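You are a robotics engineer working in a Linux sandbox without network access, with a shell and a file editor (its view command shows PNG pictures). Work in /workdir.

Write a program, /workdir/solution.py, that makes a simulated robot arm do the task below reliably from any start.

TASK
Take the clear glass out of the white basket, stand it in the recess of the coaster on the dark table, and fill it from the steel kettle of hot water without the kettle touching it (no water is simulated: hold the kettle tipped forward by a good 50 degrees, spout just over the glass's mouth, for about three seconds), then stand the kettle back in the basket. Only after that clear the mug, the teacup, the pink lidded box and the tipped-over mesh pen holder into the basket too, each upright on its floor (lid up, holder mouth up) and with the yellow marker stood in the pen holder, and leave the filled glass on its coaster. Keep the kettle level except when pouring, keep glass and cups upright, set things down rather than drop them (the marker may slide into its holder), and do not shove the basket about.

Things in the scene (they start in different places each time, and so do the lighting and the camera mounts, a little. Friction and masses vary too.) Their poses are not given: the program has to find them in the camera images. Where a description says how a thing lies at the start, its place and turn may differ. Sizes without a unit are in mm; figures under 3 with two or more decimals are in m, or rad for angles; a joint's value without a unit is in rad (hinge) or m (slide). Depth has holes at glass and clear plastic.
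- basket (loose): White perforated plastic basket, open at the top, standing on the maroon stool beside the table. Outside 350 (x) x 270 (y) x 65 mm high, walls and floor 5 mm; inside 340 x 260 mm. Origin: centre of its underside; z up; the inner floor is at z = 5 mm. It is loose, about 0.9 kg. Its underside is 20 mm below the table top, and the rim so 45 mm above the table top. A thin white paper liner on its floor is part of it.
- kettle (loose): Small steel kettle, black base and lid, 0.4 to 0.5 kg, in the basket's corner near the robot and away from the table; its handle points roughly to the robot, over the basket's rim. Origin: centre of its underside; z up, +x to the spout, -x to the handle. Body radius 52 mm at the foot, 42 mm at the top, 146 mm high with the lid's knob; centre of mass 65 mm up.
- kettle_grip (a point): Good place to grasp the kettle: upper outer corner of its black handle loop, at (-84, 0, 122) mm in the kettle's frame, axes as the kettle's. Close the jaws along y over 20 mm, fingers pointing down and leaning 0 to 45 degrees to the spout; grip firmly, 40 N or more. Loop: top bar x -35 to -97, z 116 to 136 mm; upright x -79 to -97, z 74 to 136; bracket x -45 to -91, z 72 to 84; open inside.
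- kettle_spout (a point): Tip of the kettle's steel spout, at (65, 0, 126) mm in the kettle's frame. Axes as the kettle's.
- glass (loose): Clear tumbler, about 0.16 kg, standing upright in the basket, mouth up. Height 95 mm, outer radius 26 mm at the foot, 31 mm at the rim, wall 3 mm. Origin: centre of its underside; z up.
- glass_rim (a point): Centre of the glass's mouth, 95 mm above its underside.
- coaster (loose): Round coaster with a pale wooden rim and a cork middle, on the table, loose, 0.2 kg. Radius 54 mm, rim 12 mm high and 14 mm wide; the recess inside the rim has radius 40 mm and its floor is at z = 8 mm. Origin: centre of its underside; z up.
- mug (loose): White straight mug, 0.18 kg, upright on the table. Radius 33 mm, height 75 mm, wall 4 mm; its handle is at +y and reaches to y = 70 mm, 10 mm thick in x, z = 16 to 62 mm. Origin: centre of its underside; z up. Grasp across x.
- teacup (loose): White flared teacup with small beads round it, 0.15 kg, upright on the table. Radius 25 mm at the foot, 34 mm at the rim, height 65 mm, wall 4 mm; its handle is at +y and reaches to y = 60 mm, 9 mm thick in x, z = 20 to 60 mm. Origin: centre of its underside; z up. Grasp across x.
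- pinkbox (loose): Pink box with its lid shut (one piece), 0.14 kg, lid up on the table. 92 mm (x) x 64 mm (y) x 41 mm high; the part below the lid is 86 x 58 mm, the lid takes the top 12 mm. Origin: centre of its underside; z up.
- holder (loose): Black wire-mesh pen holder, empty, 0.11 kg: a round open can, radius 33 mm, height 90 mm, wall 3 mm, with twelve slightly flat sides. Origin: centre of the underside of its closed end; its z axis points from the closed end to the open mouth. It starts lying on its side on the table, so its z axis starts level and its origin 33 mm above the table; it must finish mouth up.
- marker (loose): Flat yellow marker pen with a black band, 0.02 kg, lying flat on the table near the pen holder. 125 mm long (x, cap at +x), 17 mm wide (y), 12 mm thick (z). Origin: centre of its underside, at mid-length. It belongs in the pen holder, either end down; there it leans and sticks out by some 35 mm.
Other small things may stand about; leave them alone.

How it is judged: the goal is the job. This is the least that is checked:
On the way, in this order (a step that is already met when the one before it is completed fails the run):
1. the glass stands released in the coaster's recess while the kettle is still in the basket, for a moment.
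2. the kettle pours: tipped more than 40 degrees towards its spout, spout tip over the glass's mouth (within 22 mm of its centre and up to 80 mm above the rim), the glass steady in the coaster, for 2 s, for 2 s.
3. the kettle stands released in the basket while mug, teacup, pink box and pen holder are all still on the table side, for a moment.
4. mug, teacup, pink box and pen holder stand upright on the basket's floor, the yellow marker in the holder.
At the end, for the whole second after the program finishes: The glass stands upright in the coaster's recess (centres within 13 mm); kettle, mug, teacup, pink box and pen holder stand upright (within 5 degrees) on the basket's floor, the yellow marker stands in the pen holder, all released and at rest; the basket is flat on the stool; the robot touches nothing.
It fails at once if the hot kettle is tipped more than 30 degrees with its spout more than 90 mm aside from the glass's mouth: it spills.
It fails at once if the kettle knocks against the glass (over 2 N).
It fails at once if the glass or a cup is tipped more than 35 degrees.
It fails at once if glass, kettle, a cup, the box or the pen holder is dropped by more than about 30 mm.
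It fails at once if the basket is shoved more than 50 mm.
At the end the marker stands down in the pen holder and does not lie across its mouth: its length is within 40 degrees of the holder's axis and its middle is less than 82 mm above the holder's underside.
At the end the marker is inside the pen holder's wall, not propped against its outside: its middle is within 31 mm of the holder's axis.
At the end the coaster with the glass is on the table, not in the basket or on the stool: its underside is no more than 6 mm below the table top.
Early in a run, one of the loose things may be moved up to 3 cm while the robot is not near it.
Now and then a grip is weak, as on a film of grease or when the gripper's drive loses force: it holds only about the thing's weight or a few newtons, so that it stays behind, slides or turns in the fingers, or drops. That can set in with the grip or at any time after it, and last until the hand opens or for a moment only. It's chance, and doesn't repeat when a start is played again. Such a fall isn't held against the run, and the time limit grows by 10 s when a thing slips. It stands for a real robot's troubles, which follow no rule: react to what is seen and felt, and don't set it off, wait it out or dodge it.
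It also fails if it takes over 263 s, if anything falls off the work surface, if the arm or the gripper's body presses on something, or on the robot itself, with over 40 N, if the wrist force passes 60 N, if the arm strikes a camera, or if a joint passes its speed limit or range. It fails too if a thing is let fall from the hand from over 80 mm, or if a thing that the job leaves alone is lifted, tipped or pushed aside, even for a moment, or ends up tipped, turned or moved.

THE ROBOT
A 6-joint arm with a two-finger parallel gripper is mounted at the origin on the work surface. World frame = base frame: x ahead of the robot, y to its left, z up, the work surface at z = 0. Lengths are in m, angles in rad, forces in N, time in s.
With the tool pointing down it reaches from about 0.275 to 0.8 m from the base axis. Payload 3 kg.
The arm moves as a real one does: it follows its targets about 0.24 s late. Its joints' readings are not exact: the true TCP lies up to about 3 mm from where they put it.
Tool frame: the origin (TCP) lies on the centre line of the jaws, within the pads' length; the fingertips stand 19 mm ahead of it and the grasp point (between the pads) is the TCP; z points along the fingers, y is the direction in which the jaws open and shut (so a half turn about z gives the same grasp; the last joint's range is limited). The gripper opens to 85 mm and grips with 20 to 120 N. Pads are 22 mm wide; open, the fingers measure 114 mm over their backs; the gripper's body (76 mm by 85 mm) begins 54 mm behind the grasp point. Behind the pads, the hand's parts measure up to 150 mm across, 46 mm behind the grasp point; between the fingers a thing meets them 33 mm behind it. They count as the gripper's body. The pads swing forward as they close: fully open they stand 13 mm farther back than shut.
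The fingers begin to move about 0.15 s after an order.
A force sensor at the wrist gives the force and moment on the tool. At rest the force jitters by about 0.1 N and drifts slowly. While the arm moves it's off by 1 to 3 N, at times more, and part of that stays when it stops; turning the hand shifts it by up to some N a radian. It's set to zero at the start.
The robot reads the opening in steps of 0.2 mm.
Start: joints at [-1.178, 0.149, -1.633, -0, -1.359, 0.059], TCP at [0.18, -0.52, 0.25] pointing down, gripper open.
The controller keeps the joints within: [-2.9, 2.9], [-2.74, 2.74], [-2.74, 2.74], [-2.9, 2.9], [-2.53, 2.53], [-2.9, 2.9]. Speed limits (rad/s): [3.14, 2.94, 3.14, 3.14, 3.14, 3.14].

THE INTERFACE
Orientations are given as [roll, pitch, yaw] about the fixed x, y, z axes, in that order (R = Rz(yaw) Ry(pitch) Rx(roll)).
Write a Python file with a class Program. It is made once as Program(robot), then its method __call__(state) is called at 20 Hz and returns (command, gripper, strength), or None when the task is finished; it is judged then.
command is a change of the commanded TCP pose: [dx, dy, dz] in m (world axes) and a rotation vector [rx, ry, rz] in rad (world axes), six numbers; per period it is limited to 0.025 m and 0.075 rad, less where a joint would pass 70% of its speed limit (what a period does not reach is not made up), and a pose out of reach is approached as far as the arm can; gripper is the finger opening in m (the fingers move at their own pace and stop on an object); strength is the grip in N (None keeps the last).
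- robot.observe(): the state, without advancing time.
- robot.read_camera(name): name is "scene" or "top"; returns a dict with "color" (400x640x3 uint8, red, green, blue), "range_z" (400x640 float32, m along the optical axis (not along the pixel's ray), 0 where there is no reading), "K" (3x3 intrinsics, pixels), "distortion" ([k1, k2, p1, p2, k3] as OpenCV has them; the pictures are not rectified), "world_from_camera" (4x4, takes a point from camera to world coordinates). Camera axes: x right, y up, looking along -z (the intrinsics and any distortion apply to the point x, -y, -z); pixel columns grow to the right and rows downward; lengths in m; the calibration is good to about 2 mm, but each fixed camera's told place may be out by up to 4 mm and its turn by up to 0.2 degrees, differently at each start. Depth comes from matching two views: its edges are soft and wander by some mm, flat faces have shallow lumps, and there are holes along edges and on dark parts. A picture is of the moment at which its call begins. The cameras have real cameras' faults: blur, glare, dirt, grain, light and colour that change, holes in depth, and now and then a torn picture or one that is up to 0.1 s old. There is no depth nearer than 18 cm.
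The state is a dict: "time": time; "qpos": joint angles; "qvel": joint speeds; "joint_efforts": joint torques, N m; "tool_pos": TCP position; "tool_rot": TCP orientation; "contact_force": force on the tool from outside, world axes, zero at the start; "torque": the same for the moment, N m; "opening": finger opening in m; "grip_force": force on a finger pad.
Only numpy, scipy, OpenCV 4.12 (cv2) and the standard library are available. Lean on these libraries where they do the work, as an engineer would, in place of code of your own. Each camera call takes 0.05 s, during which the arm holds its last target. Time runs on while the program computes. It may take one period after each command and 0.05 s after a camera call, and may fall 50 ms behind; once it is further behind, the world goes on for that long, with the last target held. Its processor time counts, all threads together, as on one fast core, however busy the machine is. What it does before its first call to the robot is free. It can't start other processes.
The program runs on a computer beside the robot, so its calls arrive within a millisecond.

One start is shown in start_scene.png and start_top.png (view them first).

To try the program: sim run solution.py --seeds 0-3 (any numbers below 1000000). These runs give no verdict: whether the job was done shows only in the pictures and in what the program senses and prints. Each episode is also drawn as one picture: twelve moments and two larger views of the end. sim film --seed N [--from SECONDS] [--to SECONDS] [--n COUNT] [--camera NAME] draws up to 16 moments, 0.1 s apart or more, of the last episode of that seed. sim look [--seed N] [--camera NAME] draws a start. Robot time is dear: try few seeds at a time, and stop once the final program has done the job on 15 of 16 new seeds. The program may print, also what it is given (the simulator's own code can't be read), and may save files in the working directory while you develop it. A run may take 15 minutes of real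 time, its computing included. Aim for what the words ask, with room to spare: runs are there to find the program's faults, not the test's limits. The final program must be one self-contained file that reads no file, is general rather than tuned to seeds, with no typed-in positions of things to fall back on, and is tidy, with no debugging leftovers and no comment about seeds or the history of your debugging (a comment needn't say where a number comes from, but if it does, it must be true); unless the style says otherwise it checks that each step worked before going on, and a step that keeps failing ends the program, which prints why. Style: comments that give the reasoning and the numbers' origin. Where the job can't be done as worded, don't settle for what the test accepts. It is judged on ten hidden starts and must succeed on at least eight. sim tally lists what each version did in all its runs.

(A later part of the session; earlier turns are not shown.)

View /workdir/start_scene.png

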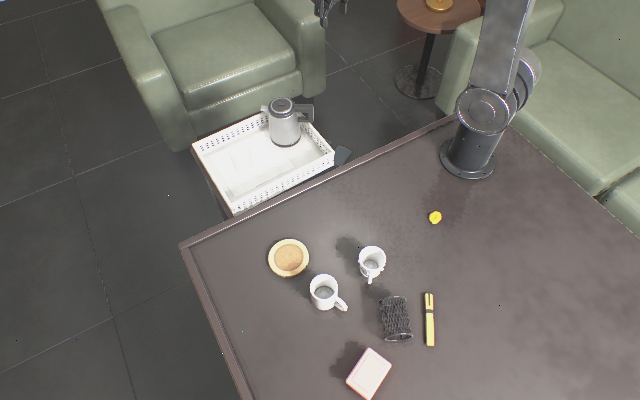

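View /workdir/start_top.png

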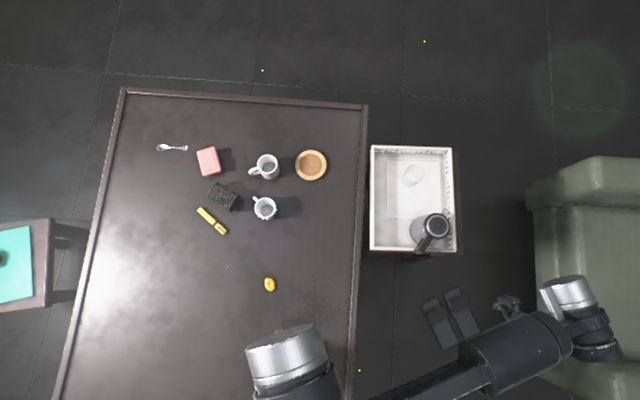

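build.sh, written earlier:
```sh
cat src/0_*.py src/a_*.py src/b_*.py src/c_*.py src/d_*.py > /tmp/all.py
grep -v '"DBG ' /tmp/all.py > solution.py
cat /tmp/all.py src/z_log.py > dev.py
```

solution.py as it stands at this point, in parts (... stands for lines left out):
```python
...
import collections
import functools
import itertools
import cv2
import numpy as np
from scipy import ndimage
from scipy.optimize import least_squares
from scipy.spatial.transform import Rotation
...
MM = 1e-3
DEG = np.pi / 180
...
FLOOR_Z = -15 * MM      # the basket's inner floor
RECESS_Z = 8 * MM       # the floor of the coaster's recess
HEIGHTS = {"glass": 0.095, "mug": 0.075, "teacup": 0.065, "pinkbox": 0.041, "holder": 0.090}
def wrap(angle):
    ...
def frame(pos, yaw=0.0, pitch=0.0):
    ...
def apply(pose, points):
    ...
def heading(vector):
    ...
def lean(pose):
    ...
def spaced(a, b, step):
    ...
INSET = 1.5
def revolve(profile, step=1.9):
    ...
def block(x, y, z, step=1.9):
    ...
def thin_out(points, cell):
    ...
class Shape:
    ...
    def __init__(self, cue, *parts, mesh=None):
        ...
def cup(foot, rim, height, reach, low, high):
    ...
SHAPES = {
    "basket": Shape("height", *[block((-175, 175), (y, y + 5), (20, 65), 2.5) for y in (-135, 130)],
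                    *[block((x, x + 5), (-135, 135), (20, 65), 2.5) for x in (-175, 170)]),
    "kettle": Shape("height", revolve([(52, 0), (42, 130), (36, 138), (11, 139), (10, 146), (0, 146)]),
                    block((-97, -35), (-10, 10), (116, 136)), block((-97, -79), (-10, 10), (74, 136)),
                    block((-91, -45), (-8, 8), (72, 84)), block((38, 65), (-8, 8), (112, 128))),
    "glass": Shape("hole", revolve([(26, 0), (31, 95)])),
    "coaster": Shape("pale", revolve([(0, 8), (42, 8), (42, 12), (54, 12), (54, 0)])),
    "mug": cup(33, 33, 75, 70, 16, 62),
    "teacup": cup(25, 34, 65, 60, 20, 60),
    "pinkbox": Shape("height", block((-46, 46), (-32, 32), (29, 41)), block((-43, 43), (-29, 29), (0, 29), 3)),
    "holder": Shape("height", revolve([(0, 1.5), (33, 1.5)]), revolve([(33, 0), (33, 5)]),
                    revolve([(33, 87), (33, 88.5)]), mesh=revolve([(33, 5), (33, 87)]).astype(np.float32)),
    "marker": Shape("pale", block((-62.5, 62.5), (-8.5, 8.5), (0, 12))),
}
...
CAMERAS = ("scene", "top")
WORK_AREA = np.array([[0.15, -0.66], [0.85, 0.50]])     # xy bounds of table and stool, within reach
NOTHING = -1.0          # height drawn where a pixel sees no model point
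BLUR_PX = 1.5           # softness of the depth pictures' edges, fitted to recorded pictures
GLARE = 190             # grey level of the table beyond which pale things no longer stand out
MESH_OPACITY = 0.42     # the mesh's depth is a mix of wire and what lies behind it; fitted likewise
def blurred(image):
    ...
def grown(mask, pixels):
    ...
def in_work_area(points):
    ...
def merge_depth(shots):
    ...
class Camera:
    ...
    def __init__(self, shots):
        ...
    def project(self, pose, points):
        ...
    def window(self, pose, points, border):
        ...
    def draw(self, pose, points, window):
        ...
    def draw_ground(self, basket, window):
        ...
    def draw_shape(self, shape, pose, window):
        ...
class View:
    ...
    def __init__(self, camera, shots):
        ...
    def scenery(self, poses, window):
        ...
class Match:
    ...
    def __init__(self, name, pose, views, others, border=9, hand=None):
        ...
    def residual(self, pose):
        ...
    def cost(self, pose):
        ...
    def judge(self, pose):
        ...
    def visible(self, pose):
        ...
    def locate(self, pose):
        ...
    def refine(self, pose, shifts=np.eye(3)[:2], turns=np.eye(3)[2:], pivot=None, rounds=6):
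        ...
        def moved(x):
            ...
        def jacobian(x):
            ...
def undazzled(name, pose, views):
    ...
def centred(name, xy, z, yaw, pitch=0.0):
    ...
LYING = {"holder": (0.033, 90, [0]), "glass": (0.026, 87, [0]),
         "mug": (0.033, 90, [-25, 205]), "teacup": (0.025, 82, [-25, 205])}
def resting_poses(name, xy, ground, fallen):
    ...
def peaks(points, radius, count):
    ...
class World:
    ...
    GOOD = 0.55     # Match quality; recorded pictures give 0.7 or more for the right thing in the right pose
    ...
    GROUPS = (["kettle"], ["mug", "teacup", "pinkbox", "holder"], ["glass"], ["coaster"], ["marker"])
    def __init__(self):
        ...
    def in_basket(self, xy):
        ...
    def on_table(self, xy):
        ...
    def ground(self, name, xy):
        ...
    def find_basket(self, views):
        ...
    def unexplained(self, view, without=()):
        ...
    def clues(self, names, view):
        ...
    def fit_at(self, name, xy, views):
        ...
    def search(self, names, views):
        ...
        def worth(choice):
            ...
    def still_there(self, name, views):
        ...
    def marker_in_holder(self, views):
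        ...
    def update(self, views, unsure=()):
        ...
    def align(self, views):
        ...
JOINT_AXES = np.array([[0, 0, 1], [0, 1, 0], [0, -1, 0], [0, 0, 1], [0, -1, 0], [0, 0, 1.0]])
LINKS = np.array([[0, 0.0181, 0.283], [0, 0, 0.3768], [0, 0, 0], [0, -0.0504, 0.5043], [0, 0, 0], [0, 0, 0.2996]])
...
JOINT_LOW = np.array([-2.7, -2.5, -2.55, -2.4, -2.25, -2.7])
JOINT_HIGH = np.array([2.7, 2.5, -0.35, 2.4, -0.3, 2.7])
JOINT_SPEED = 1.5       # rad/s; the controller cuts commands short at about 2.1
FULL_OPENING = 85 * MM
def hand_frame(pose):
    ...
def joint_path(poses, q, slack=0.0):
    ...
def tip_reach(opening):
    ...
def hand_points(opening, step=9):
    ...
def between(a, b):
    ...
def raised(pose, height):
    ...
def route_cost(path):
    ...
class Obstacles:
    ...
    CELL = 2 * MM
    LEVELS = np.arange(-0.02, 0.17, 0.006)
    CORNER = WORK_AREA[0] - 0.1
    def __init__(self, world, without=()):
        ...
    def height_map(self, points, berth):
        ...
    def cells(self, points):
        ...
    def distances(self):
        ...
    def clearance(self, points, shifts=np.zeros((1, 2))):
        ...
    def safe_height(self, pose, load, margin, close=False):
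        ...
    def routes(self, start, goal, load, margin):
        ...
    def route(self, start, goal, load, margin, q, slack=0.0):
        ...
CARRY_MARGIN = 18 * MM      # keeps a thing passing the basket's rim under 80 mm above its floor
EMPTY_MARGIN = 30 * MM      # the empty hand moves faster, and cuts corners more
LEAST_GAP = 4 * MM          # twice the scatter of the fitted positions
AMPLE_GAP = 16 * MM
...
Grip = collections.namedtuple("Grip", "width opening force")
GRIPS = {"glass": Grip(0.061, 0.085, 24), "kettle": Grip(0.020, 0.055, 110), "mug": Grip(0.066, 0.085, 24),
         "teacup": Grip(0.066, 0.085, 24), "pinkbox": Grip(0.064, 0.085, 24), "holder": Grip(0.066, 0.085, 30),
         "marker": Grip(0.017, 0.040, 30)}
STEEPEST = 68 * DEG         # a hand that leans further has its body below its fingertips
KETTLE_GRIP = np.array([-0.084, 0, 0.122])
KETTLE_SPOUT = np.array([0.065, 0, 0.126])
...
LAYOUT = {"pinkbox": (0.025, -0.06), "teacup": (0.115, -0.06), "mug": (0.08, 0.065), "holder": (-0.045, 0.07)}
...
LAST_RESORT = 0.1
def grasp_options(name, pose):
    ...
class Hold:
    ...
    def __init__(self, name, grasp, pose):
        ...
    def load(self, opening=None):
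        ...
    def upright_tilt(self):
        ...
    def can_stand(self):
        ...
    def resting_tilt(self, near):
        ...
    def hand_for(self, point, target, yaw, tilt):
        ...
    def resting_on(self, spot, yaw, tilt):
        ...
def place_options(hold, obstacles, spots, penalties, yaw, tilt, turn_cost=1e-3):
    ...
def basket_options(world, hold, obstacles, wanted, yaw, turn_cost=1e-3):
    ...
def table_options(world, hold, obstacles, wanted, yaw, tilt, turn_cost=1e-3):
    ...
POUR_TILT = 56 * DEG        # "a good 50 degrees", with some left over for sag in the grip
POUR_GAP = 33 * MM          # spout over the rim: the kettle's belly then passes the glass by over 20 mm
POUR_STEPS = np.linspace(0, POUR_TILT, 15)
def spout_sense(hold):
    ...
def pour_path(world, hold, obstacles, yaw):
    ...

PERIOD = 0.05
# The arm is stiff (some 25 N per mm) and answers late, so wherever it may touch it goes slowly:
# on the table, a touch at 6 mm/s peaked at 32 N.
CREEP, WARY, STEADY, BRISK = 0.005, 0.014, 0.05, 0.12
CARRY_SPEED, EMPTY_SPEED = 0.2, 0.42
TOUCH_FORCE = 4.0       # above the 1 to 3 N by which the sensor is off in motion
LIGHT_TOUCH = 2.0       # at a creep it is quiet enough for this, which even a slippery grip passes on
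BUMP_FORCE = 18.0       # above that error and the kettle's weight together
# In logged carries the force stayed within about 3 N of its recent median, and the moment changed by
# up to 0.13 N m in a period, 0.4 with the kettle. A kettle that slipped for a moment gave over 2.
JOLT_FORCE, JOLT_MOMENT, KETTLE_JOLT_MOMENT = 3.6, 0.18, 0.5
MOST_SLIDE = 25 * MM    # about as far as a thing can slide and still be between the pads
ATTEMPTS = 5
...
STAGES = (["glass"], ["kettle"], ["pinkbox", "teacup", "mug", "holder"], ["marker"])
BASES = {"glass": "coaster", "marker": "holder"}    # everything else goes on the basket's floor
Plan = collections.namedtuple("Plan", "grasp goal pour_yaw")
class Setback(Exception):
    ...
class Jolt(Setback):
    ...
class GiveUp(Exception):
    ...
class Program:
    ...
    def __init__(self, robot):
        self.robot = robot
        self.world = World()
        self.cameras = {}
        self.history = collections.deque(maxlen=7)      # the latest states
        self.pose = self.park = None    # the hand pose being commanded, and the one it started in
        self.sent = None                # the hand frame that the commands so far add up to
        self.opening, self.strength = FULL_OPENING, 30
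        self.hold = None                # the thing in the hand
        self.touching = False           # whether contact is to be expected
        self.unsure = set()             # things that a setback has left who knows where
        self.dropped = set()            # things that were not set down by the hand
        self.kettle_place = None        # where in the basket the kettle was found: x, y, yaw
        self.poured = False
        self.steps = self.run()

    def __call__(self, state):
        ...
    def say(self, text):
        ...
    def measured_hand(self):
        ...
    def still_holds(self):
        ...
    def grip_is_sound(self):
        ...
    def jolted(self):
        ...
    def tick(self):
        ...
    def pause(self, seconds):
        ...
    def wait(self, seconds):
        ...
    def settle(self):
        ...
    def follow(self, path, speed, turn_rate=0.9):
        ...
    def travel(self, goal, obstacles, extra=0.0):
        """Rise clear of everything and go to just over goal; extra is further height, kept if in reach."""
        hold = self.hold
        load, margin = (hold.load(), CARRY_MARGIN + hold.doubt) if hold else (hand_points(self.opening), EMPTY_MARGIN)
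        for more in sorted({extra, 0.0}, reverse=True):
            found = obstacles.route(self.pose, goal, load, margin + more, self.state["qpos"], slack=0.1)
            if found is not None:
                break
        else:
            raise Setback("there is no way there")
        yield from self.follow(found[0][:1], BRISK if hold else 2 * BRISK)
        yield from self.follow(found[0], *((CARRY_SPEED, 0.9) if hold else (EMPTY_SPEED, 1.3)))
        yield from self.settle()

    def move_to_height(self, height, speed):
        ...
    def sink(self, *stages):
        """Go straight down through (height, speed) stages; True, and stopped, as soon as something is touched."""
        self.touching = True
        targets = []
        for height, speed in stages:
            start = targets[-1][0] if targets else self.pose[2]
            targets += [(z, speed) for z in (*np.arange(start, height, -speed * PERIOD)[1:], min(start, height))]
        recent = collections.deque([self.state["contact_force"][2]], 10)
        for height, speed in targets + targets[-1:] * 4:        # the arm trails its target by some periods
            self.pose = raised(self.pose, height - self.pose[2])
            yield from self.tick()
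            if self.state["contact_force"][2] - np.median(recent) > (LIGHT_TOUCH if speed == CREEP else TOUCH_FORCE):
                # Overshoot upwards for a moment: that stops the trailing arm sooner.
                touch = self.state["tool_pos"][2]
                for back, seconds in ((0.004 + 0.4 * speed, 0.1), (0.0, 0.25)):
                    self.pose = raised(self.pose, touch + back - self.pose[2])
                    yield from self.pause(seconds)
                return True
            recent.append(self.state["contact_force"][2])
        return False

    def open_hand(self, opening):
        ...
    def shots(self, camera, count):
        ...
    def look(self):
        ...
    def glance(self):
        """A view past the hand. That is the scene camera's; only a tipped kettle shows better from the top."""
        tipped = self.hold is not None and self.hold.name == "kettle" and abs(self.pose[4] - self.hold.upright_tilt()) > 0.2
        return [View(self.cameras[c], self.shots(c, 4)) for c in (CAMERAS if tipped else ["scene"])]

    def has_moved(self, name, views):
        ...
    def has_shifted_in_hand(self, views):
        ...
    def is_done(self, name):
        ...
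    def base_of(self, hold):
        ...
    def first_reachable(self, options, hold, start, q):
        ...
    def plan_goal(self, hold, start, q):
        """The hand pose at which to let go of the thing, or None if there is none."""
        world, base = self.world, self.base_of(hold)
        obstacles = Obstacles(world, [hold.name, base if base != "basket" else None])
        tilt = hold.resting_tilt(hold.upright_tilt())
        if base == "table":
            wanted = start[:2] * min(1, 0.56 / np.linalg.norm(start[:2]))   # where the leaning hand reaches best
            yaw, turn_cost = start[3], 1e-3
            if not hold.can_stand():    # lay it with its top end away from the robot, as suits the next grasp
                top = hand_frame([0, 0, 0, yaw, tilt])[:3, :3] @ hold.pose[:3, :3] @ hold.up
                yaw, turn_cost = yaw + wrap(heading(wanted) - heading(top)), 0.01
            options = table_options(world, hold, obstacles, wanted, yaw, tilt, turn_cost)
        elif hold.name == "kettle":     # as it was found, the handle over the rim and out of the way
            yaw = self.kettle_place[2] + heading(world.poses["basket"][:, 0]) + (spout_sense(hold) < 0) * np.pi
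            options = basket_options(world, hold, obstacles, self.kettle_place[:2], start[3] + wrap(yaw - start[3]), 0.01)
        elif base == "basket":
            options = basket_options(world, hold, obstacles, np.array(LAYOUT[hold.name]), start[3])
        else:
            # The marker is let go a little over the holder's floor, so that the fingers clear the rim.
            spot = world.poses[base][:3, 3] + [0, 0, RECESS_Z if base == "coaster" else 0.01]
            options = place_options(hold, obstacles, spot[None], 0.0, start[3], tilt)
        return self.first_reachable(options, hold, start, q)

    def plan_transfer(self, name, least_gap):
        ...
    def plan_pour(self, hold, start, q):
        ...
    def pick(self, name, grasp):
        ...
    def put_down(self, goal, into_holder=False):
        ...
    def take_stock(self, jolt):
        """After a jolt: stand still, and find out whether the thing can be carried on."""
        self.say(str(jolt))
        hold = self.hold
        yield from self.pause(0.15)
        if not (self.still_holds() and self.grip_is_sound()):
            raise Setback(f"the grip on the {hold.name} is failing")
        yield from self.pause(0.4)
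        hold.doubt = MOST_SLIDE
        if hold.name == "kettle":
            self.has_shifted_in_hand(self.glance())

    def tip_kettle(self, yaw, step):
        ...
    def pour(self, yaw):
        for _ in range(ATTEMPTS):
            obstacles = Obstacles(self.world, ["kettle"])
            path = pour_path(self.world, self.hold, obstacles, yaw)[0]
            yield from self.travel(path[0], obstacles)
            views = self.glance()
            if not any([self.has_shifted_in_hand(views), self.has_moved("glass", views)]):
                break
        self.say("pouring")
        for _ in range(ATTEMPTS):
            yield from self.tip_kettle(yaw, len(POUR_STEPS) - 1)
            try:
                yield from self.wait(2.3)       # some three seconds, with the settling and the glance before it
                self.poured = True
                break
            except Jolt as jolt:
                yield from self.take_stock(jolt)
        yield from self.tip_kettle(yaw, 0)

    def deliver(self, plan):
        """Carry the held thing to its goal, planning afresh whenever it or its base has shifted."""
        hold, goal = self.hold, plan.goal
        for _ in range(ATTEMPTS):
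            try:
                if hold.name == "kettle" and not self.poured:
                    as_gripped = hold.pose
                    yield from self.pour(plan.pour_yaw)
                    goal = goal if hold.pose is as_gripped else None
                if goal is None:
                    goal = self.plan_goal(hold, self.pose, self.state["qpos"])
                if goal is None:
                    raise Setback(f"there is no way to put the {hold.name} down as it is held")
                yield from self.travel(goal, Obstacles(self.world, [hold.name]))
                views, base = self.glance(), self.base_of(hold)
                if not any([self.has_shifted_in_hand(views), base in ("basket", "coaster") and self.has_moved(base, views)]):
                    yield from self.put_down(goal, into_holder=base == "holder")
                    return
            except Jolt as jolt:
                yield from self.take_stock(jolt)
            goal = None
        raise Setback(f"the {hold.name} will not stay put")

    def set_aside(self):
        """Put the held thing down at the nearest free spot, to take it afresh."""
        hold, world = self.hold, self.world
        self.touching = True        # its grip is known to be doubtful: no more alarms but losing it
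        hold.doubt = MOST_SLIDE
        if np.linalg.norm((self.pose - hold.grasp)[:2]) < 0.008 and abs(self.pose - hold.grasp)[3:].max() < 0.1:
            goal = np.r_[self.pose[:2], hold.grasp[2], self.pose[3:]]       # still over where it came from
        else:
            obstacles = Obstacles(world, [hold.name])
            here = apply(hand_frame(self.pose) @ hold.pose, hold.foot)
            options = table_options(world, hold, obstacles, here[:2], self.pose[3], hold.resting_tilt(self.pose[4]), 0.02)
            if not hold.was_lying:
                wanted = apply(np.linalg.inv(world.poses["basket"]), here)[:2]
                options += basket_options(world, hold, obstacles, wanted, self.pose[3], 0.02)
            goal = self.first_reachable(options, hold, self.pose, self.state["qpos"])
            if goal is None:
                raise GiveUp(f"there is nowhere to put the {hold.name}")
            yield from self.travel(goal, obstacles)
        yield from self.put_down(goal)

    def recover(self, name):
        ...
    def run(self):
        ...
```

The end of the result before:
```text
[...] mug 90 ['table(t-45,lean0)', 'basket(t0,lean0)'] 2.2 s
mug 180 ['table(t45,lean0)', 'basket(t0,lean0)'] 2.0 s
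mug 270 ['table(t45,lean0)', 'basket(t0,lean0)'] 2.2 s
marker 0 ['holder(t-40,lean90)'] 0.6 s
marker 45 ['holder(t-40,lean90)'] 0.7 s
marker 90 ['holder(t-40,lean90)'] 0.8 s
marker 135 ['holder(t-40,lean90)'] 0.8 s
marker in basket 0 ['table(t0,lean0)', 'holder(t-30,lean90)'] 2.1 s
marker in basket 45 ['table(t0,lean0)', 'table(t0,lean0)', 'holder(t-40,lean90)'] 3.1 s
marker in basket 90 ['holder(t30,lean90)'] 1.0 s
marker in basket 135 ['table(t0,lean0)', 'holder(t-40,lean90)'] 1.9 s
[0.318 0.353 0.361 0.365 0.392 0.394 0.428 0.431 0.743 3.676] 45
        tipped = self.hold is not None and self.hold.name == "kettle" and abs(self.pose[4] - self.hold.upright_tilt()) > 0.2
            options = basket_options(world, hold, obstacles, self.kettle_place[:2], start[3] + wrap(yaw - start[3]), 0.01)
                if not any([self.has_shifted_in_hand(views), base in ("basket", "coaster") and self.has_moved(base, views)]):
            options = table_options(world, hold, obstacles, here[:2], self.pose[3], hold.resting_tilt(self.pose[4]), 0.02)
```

```bash
cd /workdir; cat > t7.py <<'E'
import numpy as np,glob
mx=[]
for f in glob.glob('logs/*_223*/log.npy'):
    L=np.load(f);dz=-np.diff(L[:,6]);c=np.flatnonzero(abs(dz-.00025)<1e-6)+1
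    for run in np.split(c,np.flatnonzero(np.diff(c)>2)+1):
        if len(run)>6:
            s=run[0]-1
            while dz[s-1]>1e-7 or dz[s-2]>1e-7: s-=1
            mx.append(max(L[i,11]-L[s,11] for i in run[:-4]))
print(np.sort(mx).round(1))
E
python3 t7.py
```

```text
[-0.3 -0.2 -0.1 -0.  -0.   0.   0.1  0.1  0.1  0.2  0.2  0.2  0.2  0.2
  0.2  0.3  0.3  0.3  0.3  0.3  0.3  0.3  0.3  0.4  0.4  0.4  0.4  0.4
  0.4  0.4  0.4  0.4  0.4  0.4  0.4  0.5  0.5  0.5  0.6  0.6  0.6  0.6
  0.6  0.9  4.3]
```

```bash
cd /workdir; python3 - <<'E'
def rep(a,b):
    global s
    assert s.count(a)==1,(s.count(a),a)
    s=s.replace(a,b)
s=open('src/d_prog.py').read()
rep('''        recent = collections.deque([self.state["contact_force"][2]], 10)
''','''        free = self.state["contact_force"][2]
        recent = collections.deque([free], 10)
''')
rep('''            if self.state["contact_force"][2] - np.median(recent) > (LIGHT_TOUCH if speed == CREEP else TOUCH_FORCE):
''','''            force = self.state["contact_force"][2]
            if force - np.median(recent) > TOUCH_FORCE or (speed == CREEP and force - free > LIGHT_TOUCH):
''')
rep('''recent.append(self.state["contact_force"][2])''','''recent.append(force)''')
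rep("at a creep it is quiet enough for this, which even a slippery grip passes on","at a creep it was off by under 1 N in logs; even a slippery grip passes this on")
rep('''        tipped = self.hold is not None and self.hold.name == "kettle" and abs(self.pose[4] - self.hold.upright_tilt()) > 0.2
''','''        hold = self.hold
        tipped = hold is not None and hold.name == "kettle" and abs(self.pose[4] - hold.upright_tilt()) > 0.2
''')
rep('''            options = basket_options(world, hold, obstacles, self.kettle_place[:2], start[3] + wrap(yaw - start[3]), 0.01)
''','''            yaw = start[3] + wrap(yaw - start[3])
            options = basket_options(world, hold, obstacles, self.kettle_place[:2], yaw, turn_cost=0.01)
''')
rep('''                if not any([self.has_shifted_in_hand(views), base in ("basket", "coaster") and self.has_moved(base, views)]):
''','''                shifted = self.has_shifted_in_hand(views)
                moved = base in ("basket", "coaster") and self.has_moved(base, views)
                if not (shifted or moved):
''')
rep('''            options = table_options(world, hold, obstacles, here[:2], self.pose[3], hold.resting_tilt(self.pose[4]), 0.02)
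''','''            tilt = hold.resting_tilt(self.pose[4])
            options = table_options(world, hold, obstacles, here[:2], self.pose[3], tilt, turn_cost=0.02)
''')
rep("wanted, self.pose[3], 0.02)","wanted, self.pose[3], turn_cost=0.02)")
rep("        self.pose = self.park = None ","        self.state = None\n        self.pose = self.park = None ")
rep('''        self.say("pouring")
''','''        else:
            raise Setback("the kettle cannot be lined up with the glass")
        self.say("pouring")
''')
rep('''        yield from self.tip_kettle(yaw, 0)
''','''        yield from self.tip_kettle(yaw, 0)
        if not self.poured:
            raise Setback("the kettle could not be held steady for the pour")
''')
open('src/d_prog.py','w').write(s)
E
sh build.sh; cat solution.py | sed -n 1,520p
```

```text
"""Pour a glass of hot water, then clear the table into the basket.

The program goes round one loop: park the arm, see where everything is, take the first part of the
job that is not yet done, plan it, do it. So each step is checked by the look that follows it, and
a thing that has slipped or been moved is simply found and taken again.

  perception  draws the things' known shapes and fits the drawings to both cameras' pictures
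  planning    picks grasps, free spots and low routes on a height map, within the arm's range
  execution   moves smoothly, sets things down by touch, and watches the grip all the while

Units are m, rad, N and s, except in the shape tables, which are in mm like the task's description.
"""
import collections
import functools
import itertools

import cv2
import numpy as np
from scipy import ndimage
from scipy.optimize import least_squares
from scipy.spatial.transform import Rotation

cv2.setNumThreads(1)    # all threads' time is charged, so more of them gain nothing

MM = 1e-3
DEG = np.pi / 180

# ------------------------------------------------------------------ geometry

# Heights in the world frame, from the task's description.
FLOOR_Z = -15 * MM      # the basket's inner floor
RECESS_Z = 8 * MM       # the floor of the coaster's recess
HEIGHTS = {"glass": 0.095, "mug": 0.075, "teacup": 0.065, "pinkbox": 0.041, "holder": 0.090}


def wrap(angle):
    return (angle + np.pi) % (2 * np.pi) - np.pi


def frame(pos, yaw=0.0, pitch=0.0):
    """4x4 pose with the rotation Rz(yaw) Ry(pitch)."""
    c, s, cp, sp = np.cos(yaw), np.sin(yaw), np.cos(pitch), np.sin(pitch)
    return np.array([[c * cp, -s, c * sp, pos[0]], [s * cp, c, s * sp, pos[1]],
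                     [-sp, 0, cp, pos[2]], [0, 0, 0, 1.0]])


def apply(pose, points):
    return points @ pose[:3, :3].T + pose[:3, 3]


def heading(vector):
    return np.arctan2(vector[1], vector[0])


def lean(pose):
    """Angle between a pose's z axis and the vertical."""
    return np.arccos(np.clip(pose[2, 2], -1, 1))


def spaced(a, b, step):
    return np.linspace(a, b, int(np.ceil(np.linalg.norm(np.subtract(b, a)) / step)) + 1)


# A drawn point fills its whole pixel, which fattens outlines by half a pixel, so models are this
# much (mm) slimmer than the things.
INSET = 1.5


def revolve(profile, step=1.9):
    """Surface points (m) of a body of revolution; profile is [(radius, z), ...] in mm.

    The default step is below a pixel's footprint (about 2.5 to 3.5 mm), so drawings have no gaps.
    """
    rings = []
    for r, z in np.vstack([spaced(a, b, step) for a, b in itertools.pairwise(profile)]):
        r = max(r - INSET, 0)
        a = np.linspace(0, 2 * np.pi, int(2 * np.pi * r / step) + 1, endpoint=False)
        rings.append(np.c_[r * np.cos(a), r * np.sin(a), np.full(len(a), z)])
    return np.vstack(rings) * MM


def block(x, y, z, step=1.9):
    """Surface points (m) of a box; x, y, z are (from, to) in mm. The sides are set in by INSET."""
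    ranges = [(x[0] + INSET, x[1] - INSET), (y[0] + INSET, y[1] - INSET), z]
    grid = np.stack(np.meshgrid(*[spaced(*r, step) for r in ranges], indexing="ij"), -1)
    shell = np.ones(grid.shape[:3], bool)
    shell[1:-1, 1:-1, 1:-1] = False
    return grid[shell] * MM


def thin_out(points, cell):
    return points[np.unique(np.round(points / cell).astype(int), axis=0, return_index=True)[1]]


class Shape:
    """A thing's surface, and the cue by which the cameras show it best."""

    def __init__(self, cue, *parts, mesh=None):
        self.cue = cue
        self.solid = np.vstack(parts).astype(np.float32)
        self.mesh = mesh        # partly see-through surface
        self.points = self.solid if mesh is None else np.vstack([self.solid, mesh])
        self.coarse = thin_out(self.points, 9 * MM)
        self.middle = (self.points.min(0) + self.points.max(0)) / 2


def cup(foot, rim, height, reach, low, high):
    return Shape("height", revolve([(0, 5), (foot, 5), (rim, height)]), revolve([(foot, 0), (foot, 5)]),
                 block((-4.5, 4.5), (rim - 3, reach), (high - 7, high - 2)),
                 block((-4.5, 4.5), (reach - 8, reach), (low, high - 2)),
                 block((-4.5, 4.5), (foot, reach), (low, low + 7)))


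# Sizes are the description's; details it leaves out (spout, lid, bars, bands) are judged from pictures.
SHAPES = {
    "basket": Shape("height", *[block((-175, 175), (y, y + 5), (20, 65), 2.5) for y in (-135, 130)],
                    *[block((x, x + 5), (-135, 135), (20, 65), 2.5) for x in (-175, 170)]),
    "kettle": Shape("height", revolve([(52, 0), (42, 130), (36, 138), (11, 139), (10, 146), (0, 146)]),
                    block((-97, -35), (-10, 10), (116, 136)), block((-97, -79), (-10, 10), (74, 136)),
                    block((-91, -45), (-8, 8), (72, 84)), block((38, 65), (-8, 8), (112, 128))),
    "glass": Shape("hole", revolve([(26, 0), (31, 95)])),
    "coaster": Shape("pale", revolve([(0, 8), (42, 8), (42, 12), (54, 12), (54, 0)])),
    "mug": cup(33, 33, 75, 70, 16, 62),
    "teacup": cup(25, 34, 65, 60, 20, 60),
    "pinkbox": Shape("height", block((-46, 46), (-32, 32), (29, 41)), block((-43, 43), (-29, 29), (0, 29), 3)),
    "holder": Shape("height", revolve([(0, 1.5), (33, 1.5)]), revolve([(33, 0), (33, 5)]),
                    revolve([(33, 87), (33, 88.5)]), mesh=revolve([(33, 5), (33, 87)]).astype(np.float32)),
    "marker": Shape("pale", block((-62.5, 62.5), (-8.5, 8.5), (0, 12))),
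}

# ---------------------------------------------------------------- perception

CAMERAS = ("scene", "top")
WORK_AREA = np.array([[0.15, -0.66], [0.85, 0.50]])     # xy bounds of table and stool, within reach
NOTHING = -1.0          # height drawn where a pixel sees no model point
BLUR_PX = 1.5           # softness of the depth pictures' edges, fitted to recorded pictures
GLARE = 190             # grey level of the table beyond which pale things no longer stand out
MESH_OPACITY = 0.42     # the mesh's depth is a mix of wire and what lies behind it; fitted likewise


def blurred(image):
    return cv2.GaussianBlur(image, (0, 0), BLUR_PX)


def grown(mask, pixels):
    return cv2.dilate(mask.astype(np.uint8), np.ones((2 * pixels + 1,) * 2, np.uint8)) > 0


def in_work_area(points):
    return np.all((points[..., :2] > WORK_AREA[0]) & (points[..., :2] < WORK_AREA[1]), -1)


def merge_depth(shots):
    """Per-pixel median of the valid readings (0 if there is none), and how many were valid."""
    stack = np.sort(np.stack([s["range_z"] for s in shots], -1), -1)
    valid = np.count_nonzero(stack, -1)
    n = len(shots)
    picks = np.minimum(np.stack([n - valid + (valid - 1) // 2, n - valid + valid // 2], -1), n - 1)
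    return np.take_along_axis(stack, picks, -1).mean(-1), valid


class Camera:
    """A fixed camera, with its told pose and depth scale corrected on the table top (z = 0)."""

    def __init__(self, shots):
        self.K, self.distortion = shots[0]["K"], shots[0]["distortion"]
        self.pose = shots[0]["world_from_camera"].copy()
        self.size = shots[0]["range_z"].shape
        pixels = np.mgrid[:self.size[0], :self.size[1]][::-1].reshape(2, -1).T.astype(np.float32)
        xy = cv2.undistortPoints(pixels[:, None], self.K, self.distortion).reshape(*self.size, 2)
        rays = np.dstack([xy[..., 0], -xy[..., 1], -np.ones(self.size)])

        depth = merge_depth(shots)[0]
        points = apply(self.pose, (rays * depth[..., None])[::3, ::3].reshape(-1, 3))
        points = points[(abs(points[:, 2]) < 0.02) & (points[:, 0] > 0) & (points[:, 1] > -0.1)]
        basis = np.c_[points[:, :2] - self.pose[:2, 3], np.ones(len(points))]
        level = np.median(points[:, 2])
        slope_x, slope_y, level = least_squares(lambda w: basis @ w - points[:, 2], [0, 0, level], lambda w: basis,
                                                loss="arctan", f_scale=4 * MM).x
        self.pose[:3, :3] = Rotation.from_rotvec([-slope_y, slope_x, 0]).as_matrix() @ self.pose[:3, :3]
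        self.depth_scale = self.pose[2, 3] / (self.pose[2, 3] - level)
        self.rays = (rays @ self.pose[:3, :3].T).astype(np.float32)

    def project(self, pose, points):
        """Pixel column, row and world height of a model's points.

        Written out because cv2.projectPoints, which also works out derivatives, is too slow here.
        """
        to_camera = np.linalg.solve(self.pose, pose)
        rows = np.vstack([to_camera[:3], pose[2]]).astype(np.float32)
        x, y, z, height = rows[:, :3] @ points.T + rows[:, 3:]
        x, y = -x / z, y / z
        k1, k2, _, _, k3 = self.distortion.astype(np.float32)
        r2 = x * x + y * y
        gain = 1 + r2 * (k1 + r2 * (k2 + r2 * k3))
        K = self.K.astype(np.float32)
        return K[0, 0] * gain * x + K[0, 2], K[1, 1] * gain * y + K[1, 2], height

    def window(self, pose, points, border):
        """Slices of the picture round a model."""
        u, v, _ = self.project(pose, points)
        return tuple(slice(int(np.clip(a.min() - border, 0, n - 2)), int(np.clip(a.max() + border, 2, n)))
                     for a, n in zip((v, u), self.size))

    def draw(self, pose, points, window):
        """Height of the model's visible surface. The cameras look down, so highest is nearest."""
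        u, v, height = self.project(pose, points)
        rows, cols = window
        h, w = rows.stop - rows.start + 2, cols.stop - cols.start + 2
        index = (np.clip(v + (1.5 - rows.start), 0, h - 1).astype(np.intp) * w
                 + np.clip(u + (1.5 - cols.start), 0, w - 1).astype(np.intp))
        image = np.full(h * w, NOTHING, np.float32)
        np.maximum.at(image, index, height)
        return image.reshape(h, w)[1:-1, 1:-1]

    def draw_ground(self, basket, window):
        """Height of what things stand on: the basket's floor within its outline, else the table top."""
        image = np.zeros([s.stop - s.start for s in window], np.float32)
        if basket is not None:
            corners = np.array(list(itertools.product((-0.175, 0.175), (-0.135, 0.135), [0.065])))
            u, v, _ = self.project(basket, corners)
            outline = cv2.convexHull(np.c_[u - window[1].start, v - window[0].start].round().astype(np.int32))
            cv2.fillConvexPoly(image, outline, FLOOR_Z)
        return image

    def draw_shape(self, shape, pose, window):
        image = self.draw(pose, shape.solid, window)
        if shape.mesh is not None:
            wire = self.draw(pose, shape.mesh, window)
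            beyond = np.maximum(image, np.float32(min(pose[2, 3], 0)))
            image = np.where(wire > image, MESH_OPACITY * wire + (1 - MESH_OPACITY) * beyond, image)
        return image


class View:
    """A few pictures of one camera merged into three cues.

    height: world z of what each pixel sees. Glare leaves it intact.
    hole:   no depth in any picture. The glass is such a hole; other holes come and go.
    pale:   yellowish, or flat and bleached by over-exposure. Marker and coaster are too flat for depth.
    """

    def __init__(self, camera, shots):
        self.camera = camera
        depth, valid = merge_depth(shots)
        self.valid = valid > 0
        self.points = camera.rays * (depth * np.float32(camera.depth_scale))[..., None] \
            + camera.pose[:3, 3].astype(np.float32)
        self.height = np.where(self.valid, self.points[..., 2], np.float32(NOTHING))
        self.near = self.valid & in_work_area(self.points) & (self.height > -0.03)
        colour = cv2.GaussianBlur(sum(s["color"].astype(np.float32) for s in shots) / len(shots), (3, 3), 0)
        green = np.ascontiguousarray(colour[..., 1])
        tint = green - colour[..., 2]
        # In recorded pictures the table's tint stays within 12 levels; unbleached yellow and cork are over 30.
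        self.yellow = np.clip((tint - np.median(tint[self.near]) - 12) / 18, 0, 1)
        self.backdrop = cv2.morphologyEx(green, cv2.MORPH_OPEN, np.ones((41, 41), np.uint8))
        bleached = np.clip((green - self.backdrop - 35) / 40, 0, 1) * (green > 200) * (abs(self.height - 0.008) < 0.012)
        self.pale = np.maximum(self.yellow, bleached)

    def scenery(self, poses, window):
        """Height picture of the given things."""
        image = np.full(self.height[window].shape, NOTHING, np.float32)
        for name, pose in poses.items():
            own = self.camera.window(pose, SHAPES[name].coarse, 3)
            if all(a.start < b.stop and b.start < a.stop for a, b in zip(own, window)):
                image = np.maximum(image, self.camera.draw_shape(SHAPES[name], pose, window))
        return image


class Match:
    """Compares drawings of one thing, near a given pose, with what the views show there.

    others are the poses of the things round it; hand is (pose, points) of the hand if that holds it.
    """

    Patch = collections.namedtuple("Patch", "camera window behind ground usable seen")

    def __init__(self, name, pose, views, others, border=9, hand=None):
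        self.shape = shape = SHAPES[name]
        # The glass hides nothing, the mesh does not hide the marker, and the marker's lean in it is chance.
        ignored = {name, "glass", {"marker": "holder", "holder": "marker"}.get(name)}
        top = apply(pose, shape.coarse)[:, 2].max()
        self.patches = []
        for view in views:
            camera = view.camera
            window = camera.window(pose, shape.coarse, border)
            behind = view.scenery({n: p for n, p in others.items() if n not in ignored}, window)
            ground = camera.draw_ground(others.get("basket"), window)
            height, valid, yellow = view.height[window], view.valid[window], view.yellow[window]
            # Anything unknown that is well above the thing is the arm, and hides it.
            usable = ~grown((height > top + 0.025) & (behind < top), 3)
            if shape.cue == "hole":
                seen = blurred((~valid).astype(np.float32))
            elif shape.cue == "pale":       # next to white things only the tint counts
                seen = np.where(grown(behind > 0.02, 3), yellow, view.pale[window])
                usable &= valid | (name == "marker")
            else:
                seen = np.maximum(height, ground)
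                usable &= valid & ~grown((yellow > 0.5) & (name == "holder") & (height > 0.02), 2)
                if hand is not None:
                    usable &= ~grown(camera.draw(*hand, window) > camera.draw(pose, shape.points, window), 2)
            self.patches.append(self.Patch(camera, window, behind, ground, usable, seen))

    def residual(self, pose):
        """Seen minus drawn, scaled so that 1 is a gross mismatch; pose None draws no thing."""
        parts = []
        for camera, window, behind, ground, usable, seen in self.patches:
            drawn = behind if pose is None else camera.draw_shape(self.shape, pose, window)
            if self.shape.cue == "height":
                error = (seen - blurred(np.maximum(np.maximum(drawn, behind), ground))) / (25 * MM)
            else:
                error = seen - blurred((drawn > behind).astype(np.float32))
            parts.append(error[usable])
        error = np.concatenate(parts).astype(float)
        return error / (1 + error ** 2) ** 0.25     # gross mismatches count linearly only

    def cost(self, pose):
        return np.sum(self.residual(pose) ** 2)

    def judge(self, pose):
        """(gain, quality): the mismatch that the thing removes, and its share of all mismatch it covers."""
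        empty, full = self.residual(None), self.residual(pose)
        covered = abs(empty - full) > 0.01
        gain = np.sum(empty ** 2 - full ** 2)
        return gain, gain / max(np.sum(empty[covered] ** 2), 10.0)

    def visible(self, pose):
        """Share of the thing that the hand and arm leave open to the best-placed camera."""
        shares = [0.0]
        for patch in self.patches:
            outline = patch.camera.draw(pose, self.shape.points, patch.window) > patch.behind
            shares.append(np.sum(outline & patch.usable) / max(outline.sum(), 1))
        return max(shares)

    def locate(self, pose):
        """Best pose of a thing that may have been pushed some 30 mm aside."""
        offsets = itertools.product((-0.024, -0.012, 0, 0.012, 0.024), repeat=2)
        return self.refine(min((frame((x, y, 0)) @ pose for x, y in offsets), key=self.cost))

    def refine(self, pose, shifts=np.eye(3)[:2], turns=np.eye(3)[2:], pivot=None, rounds=6):
        """Best pose by shifts along and turns about the given world axes."""
        pivot = apply(pose, self.shape.middle) if pivot is None else pivot
        lever = np.ptp(self.shape.coarse, axis=0).max() / 2
        step = 2.5 * MM     # about a pixel; a drawing does not change smoothly over less

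        def moved(x):
            turn = Rotation.from_rotvec(x[len(shifts):] @ turns * step / lever).as_matrix()
            change = np.eye(4)
            change[:3, :3] = turn
            change[:3, 3] = pivot - turn @ pivot + x[:len(shifts)] @ shifts * step
            return change @ pose

        def jacobian(x):
            return np.stack([self.residual(moved(x + d)) - self.residual(moved(x - d))
                             for d in np.eye(len(x)) / 2], 1)

        start = np.zeros(len(shifts) + len(turns))
        if self.residual(pose).size < 50:
            return pose
        return moved(least_squares(lambda x: self.residual(moved(x)), start, jacobian, x_scale=4.0,
                                   max_nfev=rounds, ftol=2e-3).x)


def undazzled(name, pose, views):
    """The views in which glare has not wiped out a thing's cue."""
    if SHAPES[name].cue != "pale":
        return views
    glare = [v.backdrop[v.camera.window(pose, SHAPES[name].coarse, 4)].max() for v in views]
    return [v for v, g in zip(views, glare) if g <= max(min(glare), GLARE)]


def centred(name, xy, z, yaw, pitch=0.0):
    """Pose of a thing with its origin at height z and its middle over xy."""
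    pose = frame((0, 0, z), yaw, pitch)
    pose[:2, 3] = xy - apply(pose, SHAPES[name].middle)[:2]
    return pose


# A round thing on its side: height of its origin, pitch of its axis (a taper raises the mouth), and
# the rolls at which it rests (a cup rolls until its handle touches, about 25 degrees below level).
LYING = {"holder": (0.033, 90, [0]), "glass": (0.026, 87, [0]),
         "mug": (0.033, 90, [-25, 205]), "teacup": (0.025, 82, [-25, 205])}


def resting_poses(name, xy, ground, fallen):
    """Ways in which a thing may rest at xy, as starting points for a fit; one list per way."""
    count, period = {"coaster": (1, 0), "glass": (1, 0), "holder": (1, 0),
                     "pinkbox": (6, np.pi), "marker": (12, np.pi)}.get(name, (14, 2 * np.pi))
    ways = [[frame((*xy, ground), yaw) for yaw in np.arange(count) * period / count]]
    if name == "holder" or (fallen and name in LYING):
        height, pitch, rolls = LYING[name]
        # One list for each direction of the mouth: a fit cannot turn a thing end for end.
        ways += [[centred(name, xy, ground + height, yaw + flip, pitch * DEG) @ frame((0, 0, 0), roll * DEG)
                  for yaw in np.arange(8) * np.pi / 8 for roll in rolls] for flip in (0, np.pi)]
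    if name == "holder" and fallen:
        ways.append([frame((*xy, ground + HEIGHTS[name]), 0, np.pi)])
    return ways


def peaks(points, radius, count):
    """xy of the densest clusters of the given radius among points."""
    cell = 5 * MM
    bins = np.round((WORK_AREA[1] - WORK_AREA[0]) / cell).astype(int)
    taken = (np.histogram2d(*points[:, :2].T, bins, WORK_AREA.T)[0] > 0).astype(np.float32)
    width = 2 * int(radius / cell) + 1
    disc = cv2.getStructuringElement(cv2.MORPH_ELLIPSE, (width, width)).astype(np.float32)
    found = []
    for _ in range(count):
        density = cv2.GaussianBlur(cv2.filter2D(taken, -1, disc), (0, 0), 2)
        i, j = np.unravel_index(density.argmax(), density.shape)
        if density[i, j] < 12:
            break
        found.append(WORK_AREA[0] + (np.array([i, j]) + 0.5) * cell)
        cv2.circle(taken, (int(j), int(i)), width // 2 + 2, 0, -1)
    return found


class World:
    """The poses of the things, as last seen."""

    GOOD = 0.55     # Match quality; recorded pictures give 0.7 or more for the right thing in the right pose
    # In this order each group is explained before it could be mistaken for a later one.
    GROUPS = (["kettle"], ["mug", "teacup", "pinkbox", "holder"], ["glass"], ["coaster"], ["marker"])

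    def __init__(self):
        self.poses = {}
        self.handled = set()                # things that the hand has had, and which may so have fallen over
        self.table = None                   # outline of the table top, xy in mm
        self.clutter = np.zeros((0, 3))     # points on things that the job leaves alone

    def in_basket(self, xy):
        local = apply(np.linalg.inv(self.poses["basket"]), np.r_[xy[:2], 0])
        return abs(local[0]) < 0.17 and abs(local[1]) < 0.13

    def on_table(self, xy):
        """Whether there is room for a thing at xy, well inside the table's raised border."""
        return cv2.pointPolygonTest(self.table, (xy[0] / MM, xy[1] / MM), True) > 70

    def ground(self, name, xy):
        if name == "glass" and "coaster" in self.poses \
                and np.linalg.norm(xy[:2] - self.poses["coaster"][:2, 3]) < 0.025:
            return RECESS_Z
        return FLOOR_Z if self.in_basket(xy) else 0.0

    def find_basket(self, views):
        """The basket is the largest sunken floor; fit its rim from that floor's rectangle."""
        view = views[0]
        sunken = view.near & (abs(view.height - FLOOR_Z) < 7 * MM)
        labels, _ = ndimage.label(ndimage.binary_opening(sunken, iterations=2))
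        floor = view.points[labels == 1 + np.bincount(labels.ravel())[1:].argmax()][:, :2]
        centre, size, angle = cv2.minAreaRect(floor * 1000)
        yaw = wrap(2 * (angle + (90 if size[0] < size[1] else 0)) * DEG) / 2
        pose = frame((*np.multiply(centre, MM), FLOOR_Z - 5 * MM), yaw)
        match = Match("basket", pose, views, {}, border=20)
        self.poses["basket"] = match.refine(match.locate(pose))

    def unexplained(self, view, without=()):
        """Height of each pixel above the known things."""
        window = tuple(slice(0, n) for n in view.height.shape)
        known = view.scenery({n: p for n, p in self.poses.items() if n not in without}, window)
        return np.where(view.near, view.height - np.maximum(cv2.dilate(known, np.ones((7, 7))), 0), 0)

    def clues(self, names, view):
        """Places at which something shows the cue that these things share."""
        cue = SHAPES[names[0]].cue
        if cue == "height":
            low = 0.09 if names == ["kettle"] else 0.017
            return peaks(view.points[(self.unexplained(view, names) > low) & (view.height < 0.17)],
                         0.04, len(names) + 2)
        # Holes and colours have no height of their own: cut the rays at the thing's mid-height.
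        level = 0.035 if cue == "hole" else 0.008
        origin, rays = view.camera.pose[:3, 3], view.camera.rays
        if cue == "hole":
            labels, _ = ndimage.label(ndimage.binary_opening(~view.valid, iterations=4))
            rays = np.array([rays[labels == i].mean(0) for i in range(1, labels.max() + 1)]).reshape(-1, 3)
        else:
            rays = rays[(view.yellow > 0.5) & view.near]
        points = origin + rays * ((level - origin[2]) / rays[:, 2:])
        points = points[in_work_area(points)]
        if cue == "hole":
            return [p[:2] for p in points if self.in_basket(p) or self.on_table(p)]
        if names == ["marker"] and "coaster" in self.poses:
            points = points[np.linalg.norm(points[:, :2] - self.poses["coaster"][:2, 3], axis=1) > 0.065]
        return peaks(points, 0.06, 3)

    def fit_at(self, name, xy, views):
        """(gain, quality, pose) of the best way for a thing to rest near xy."""
        fallen = name in self.handled
        ways = resting_poses(name, xy, self.ground(name, xy), fallen)
        match = Match(name, ways[0][0], undazzled(name, ways[0][0], views), self.poses,
                      border=24 if name == "marker" else 16)
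        pose = min((match.refine(min(way, key=match.cost), rounds=5) for way in ways), key=match.cost)
        # Now that the body is centred, the handle or the closed end can be told.
        xy = apply(pose, SHAPES[name].middle)[:2] if lean(pose) > 45 * DEG else pose[:2, 3]
        again = min(itertools.chain(*resting_poses(name, xy, self.ground(name, xy), fallen)), key=match.cost)
        pose = min(pose, match.refine(again, rounds=5), key=match.cost)
        return (*match.judge(pose), pose)

    def search(self, names, views):
        """Look everywhere for things that share a cue; each place goes to the thing that fits it best."""
        for name in names:
            self.poses.pop(name, None)
        # The scene camera sees more of each thing; the top one adds what is hidden or bleached there.
        places = self.clues(names, views[0])
        places += [xy for xy in self.clues(names, views[1]) if all(np.linalg.norm(xy - p) > 0.04 for p in places)]
        fits = [(*self.fit_at(name, xy, views), name) for xy in places for name in names]
        options = [[f for f in fits if f[3] == name and f[1] > self.GOOD] + [None] for name in names]

        def worth(choice):
            choice = [f for f in choice if f is not None]
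            middles = [apply(f[2], SHAPES[f[3]].middle)[:2] for f in choice]
            if any(np.linalg.norm(a - b) < 0.05 for a, b in itertools.combinations(middles, 2)):
                return -1
            return sum(f[0] for f in choice)

        self.poses.update({f[3]: f[2] for f in max(itertools.product(*options), key=worth) if f is not None})

    def still_there(self, name, views):
        """Refit a thing from its last pose; False if it no longer matches well thereabouts."""
        if name not in self.poses:
```

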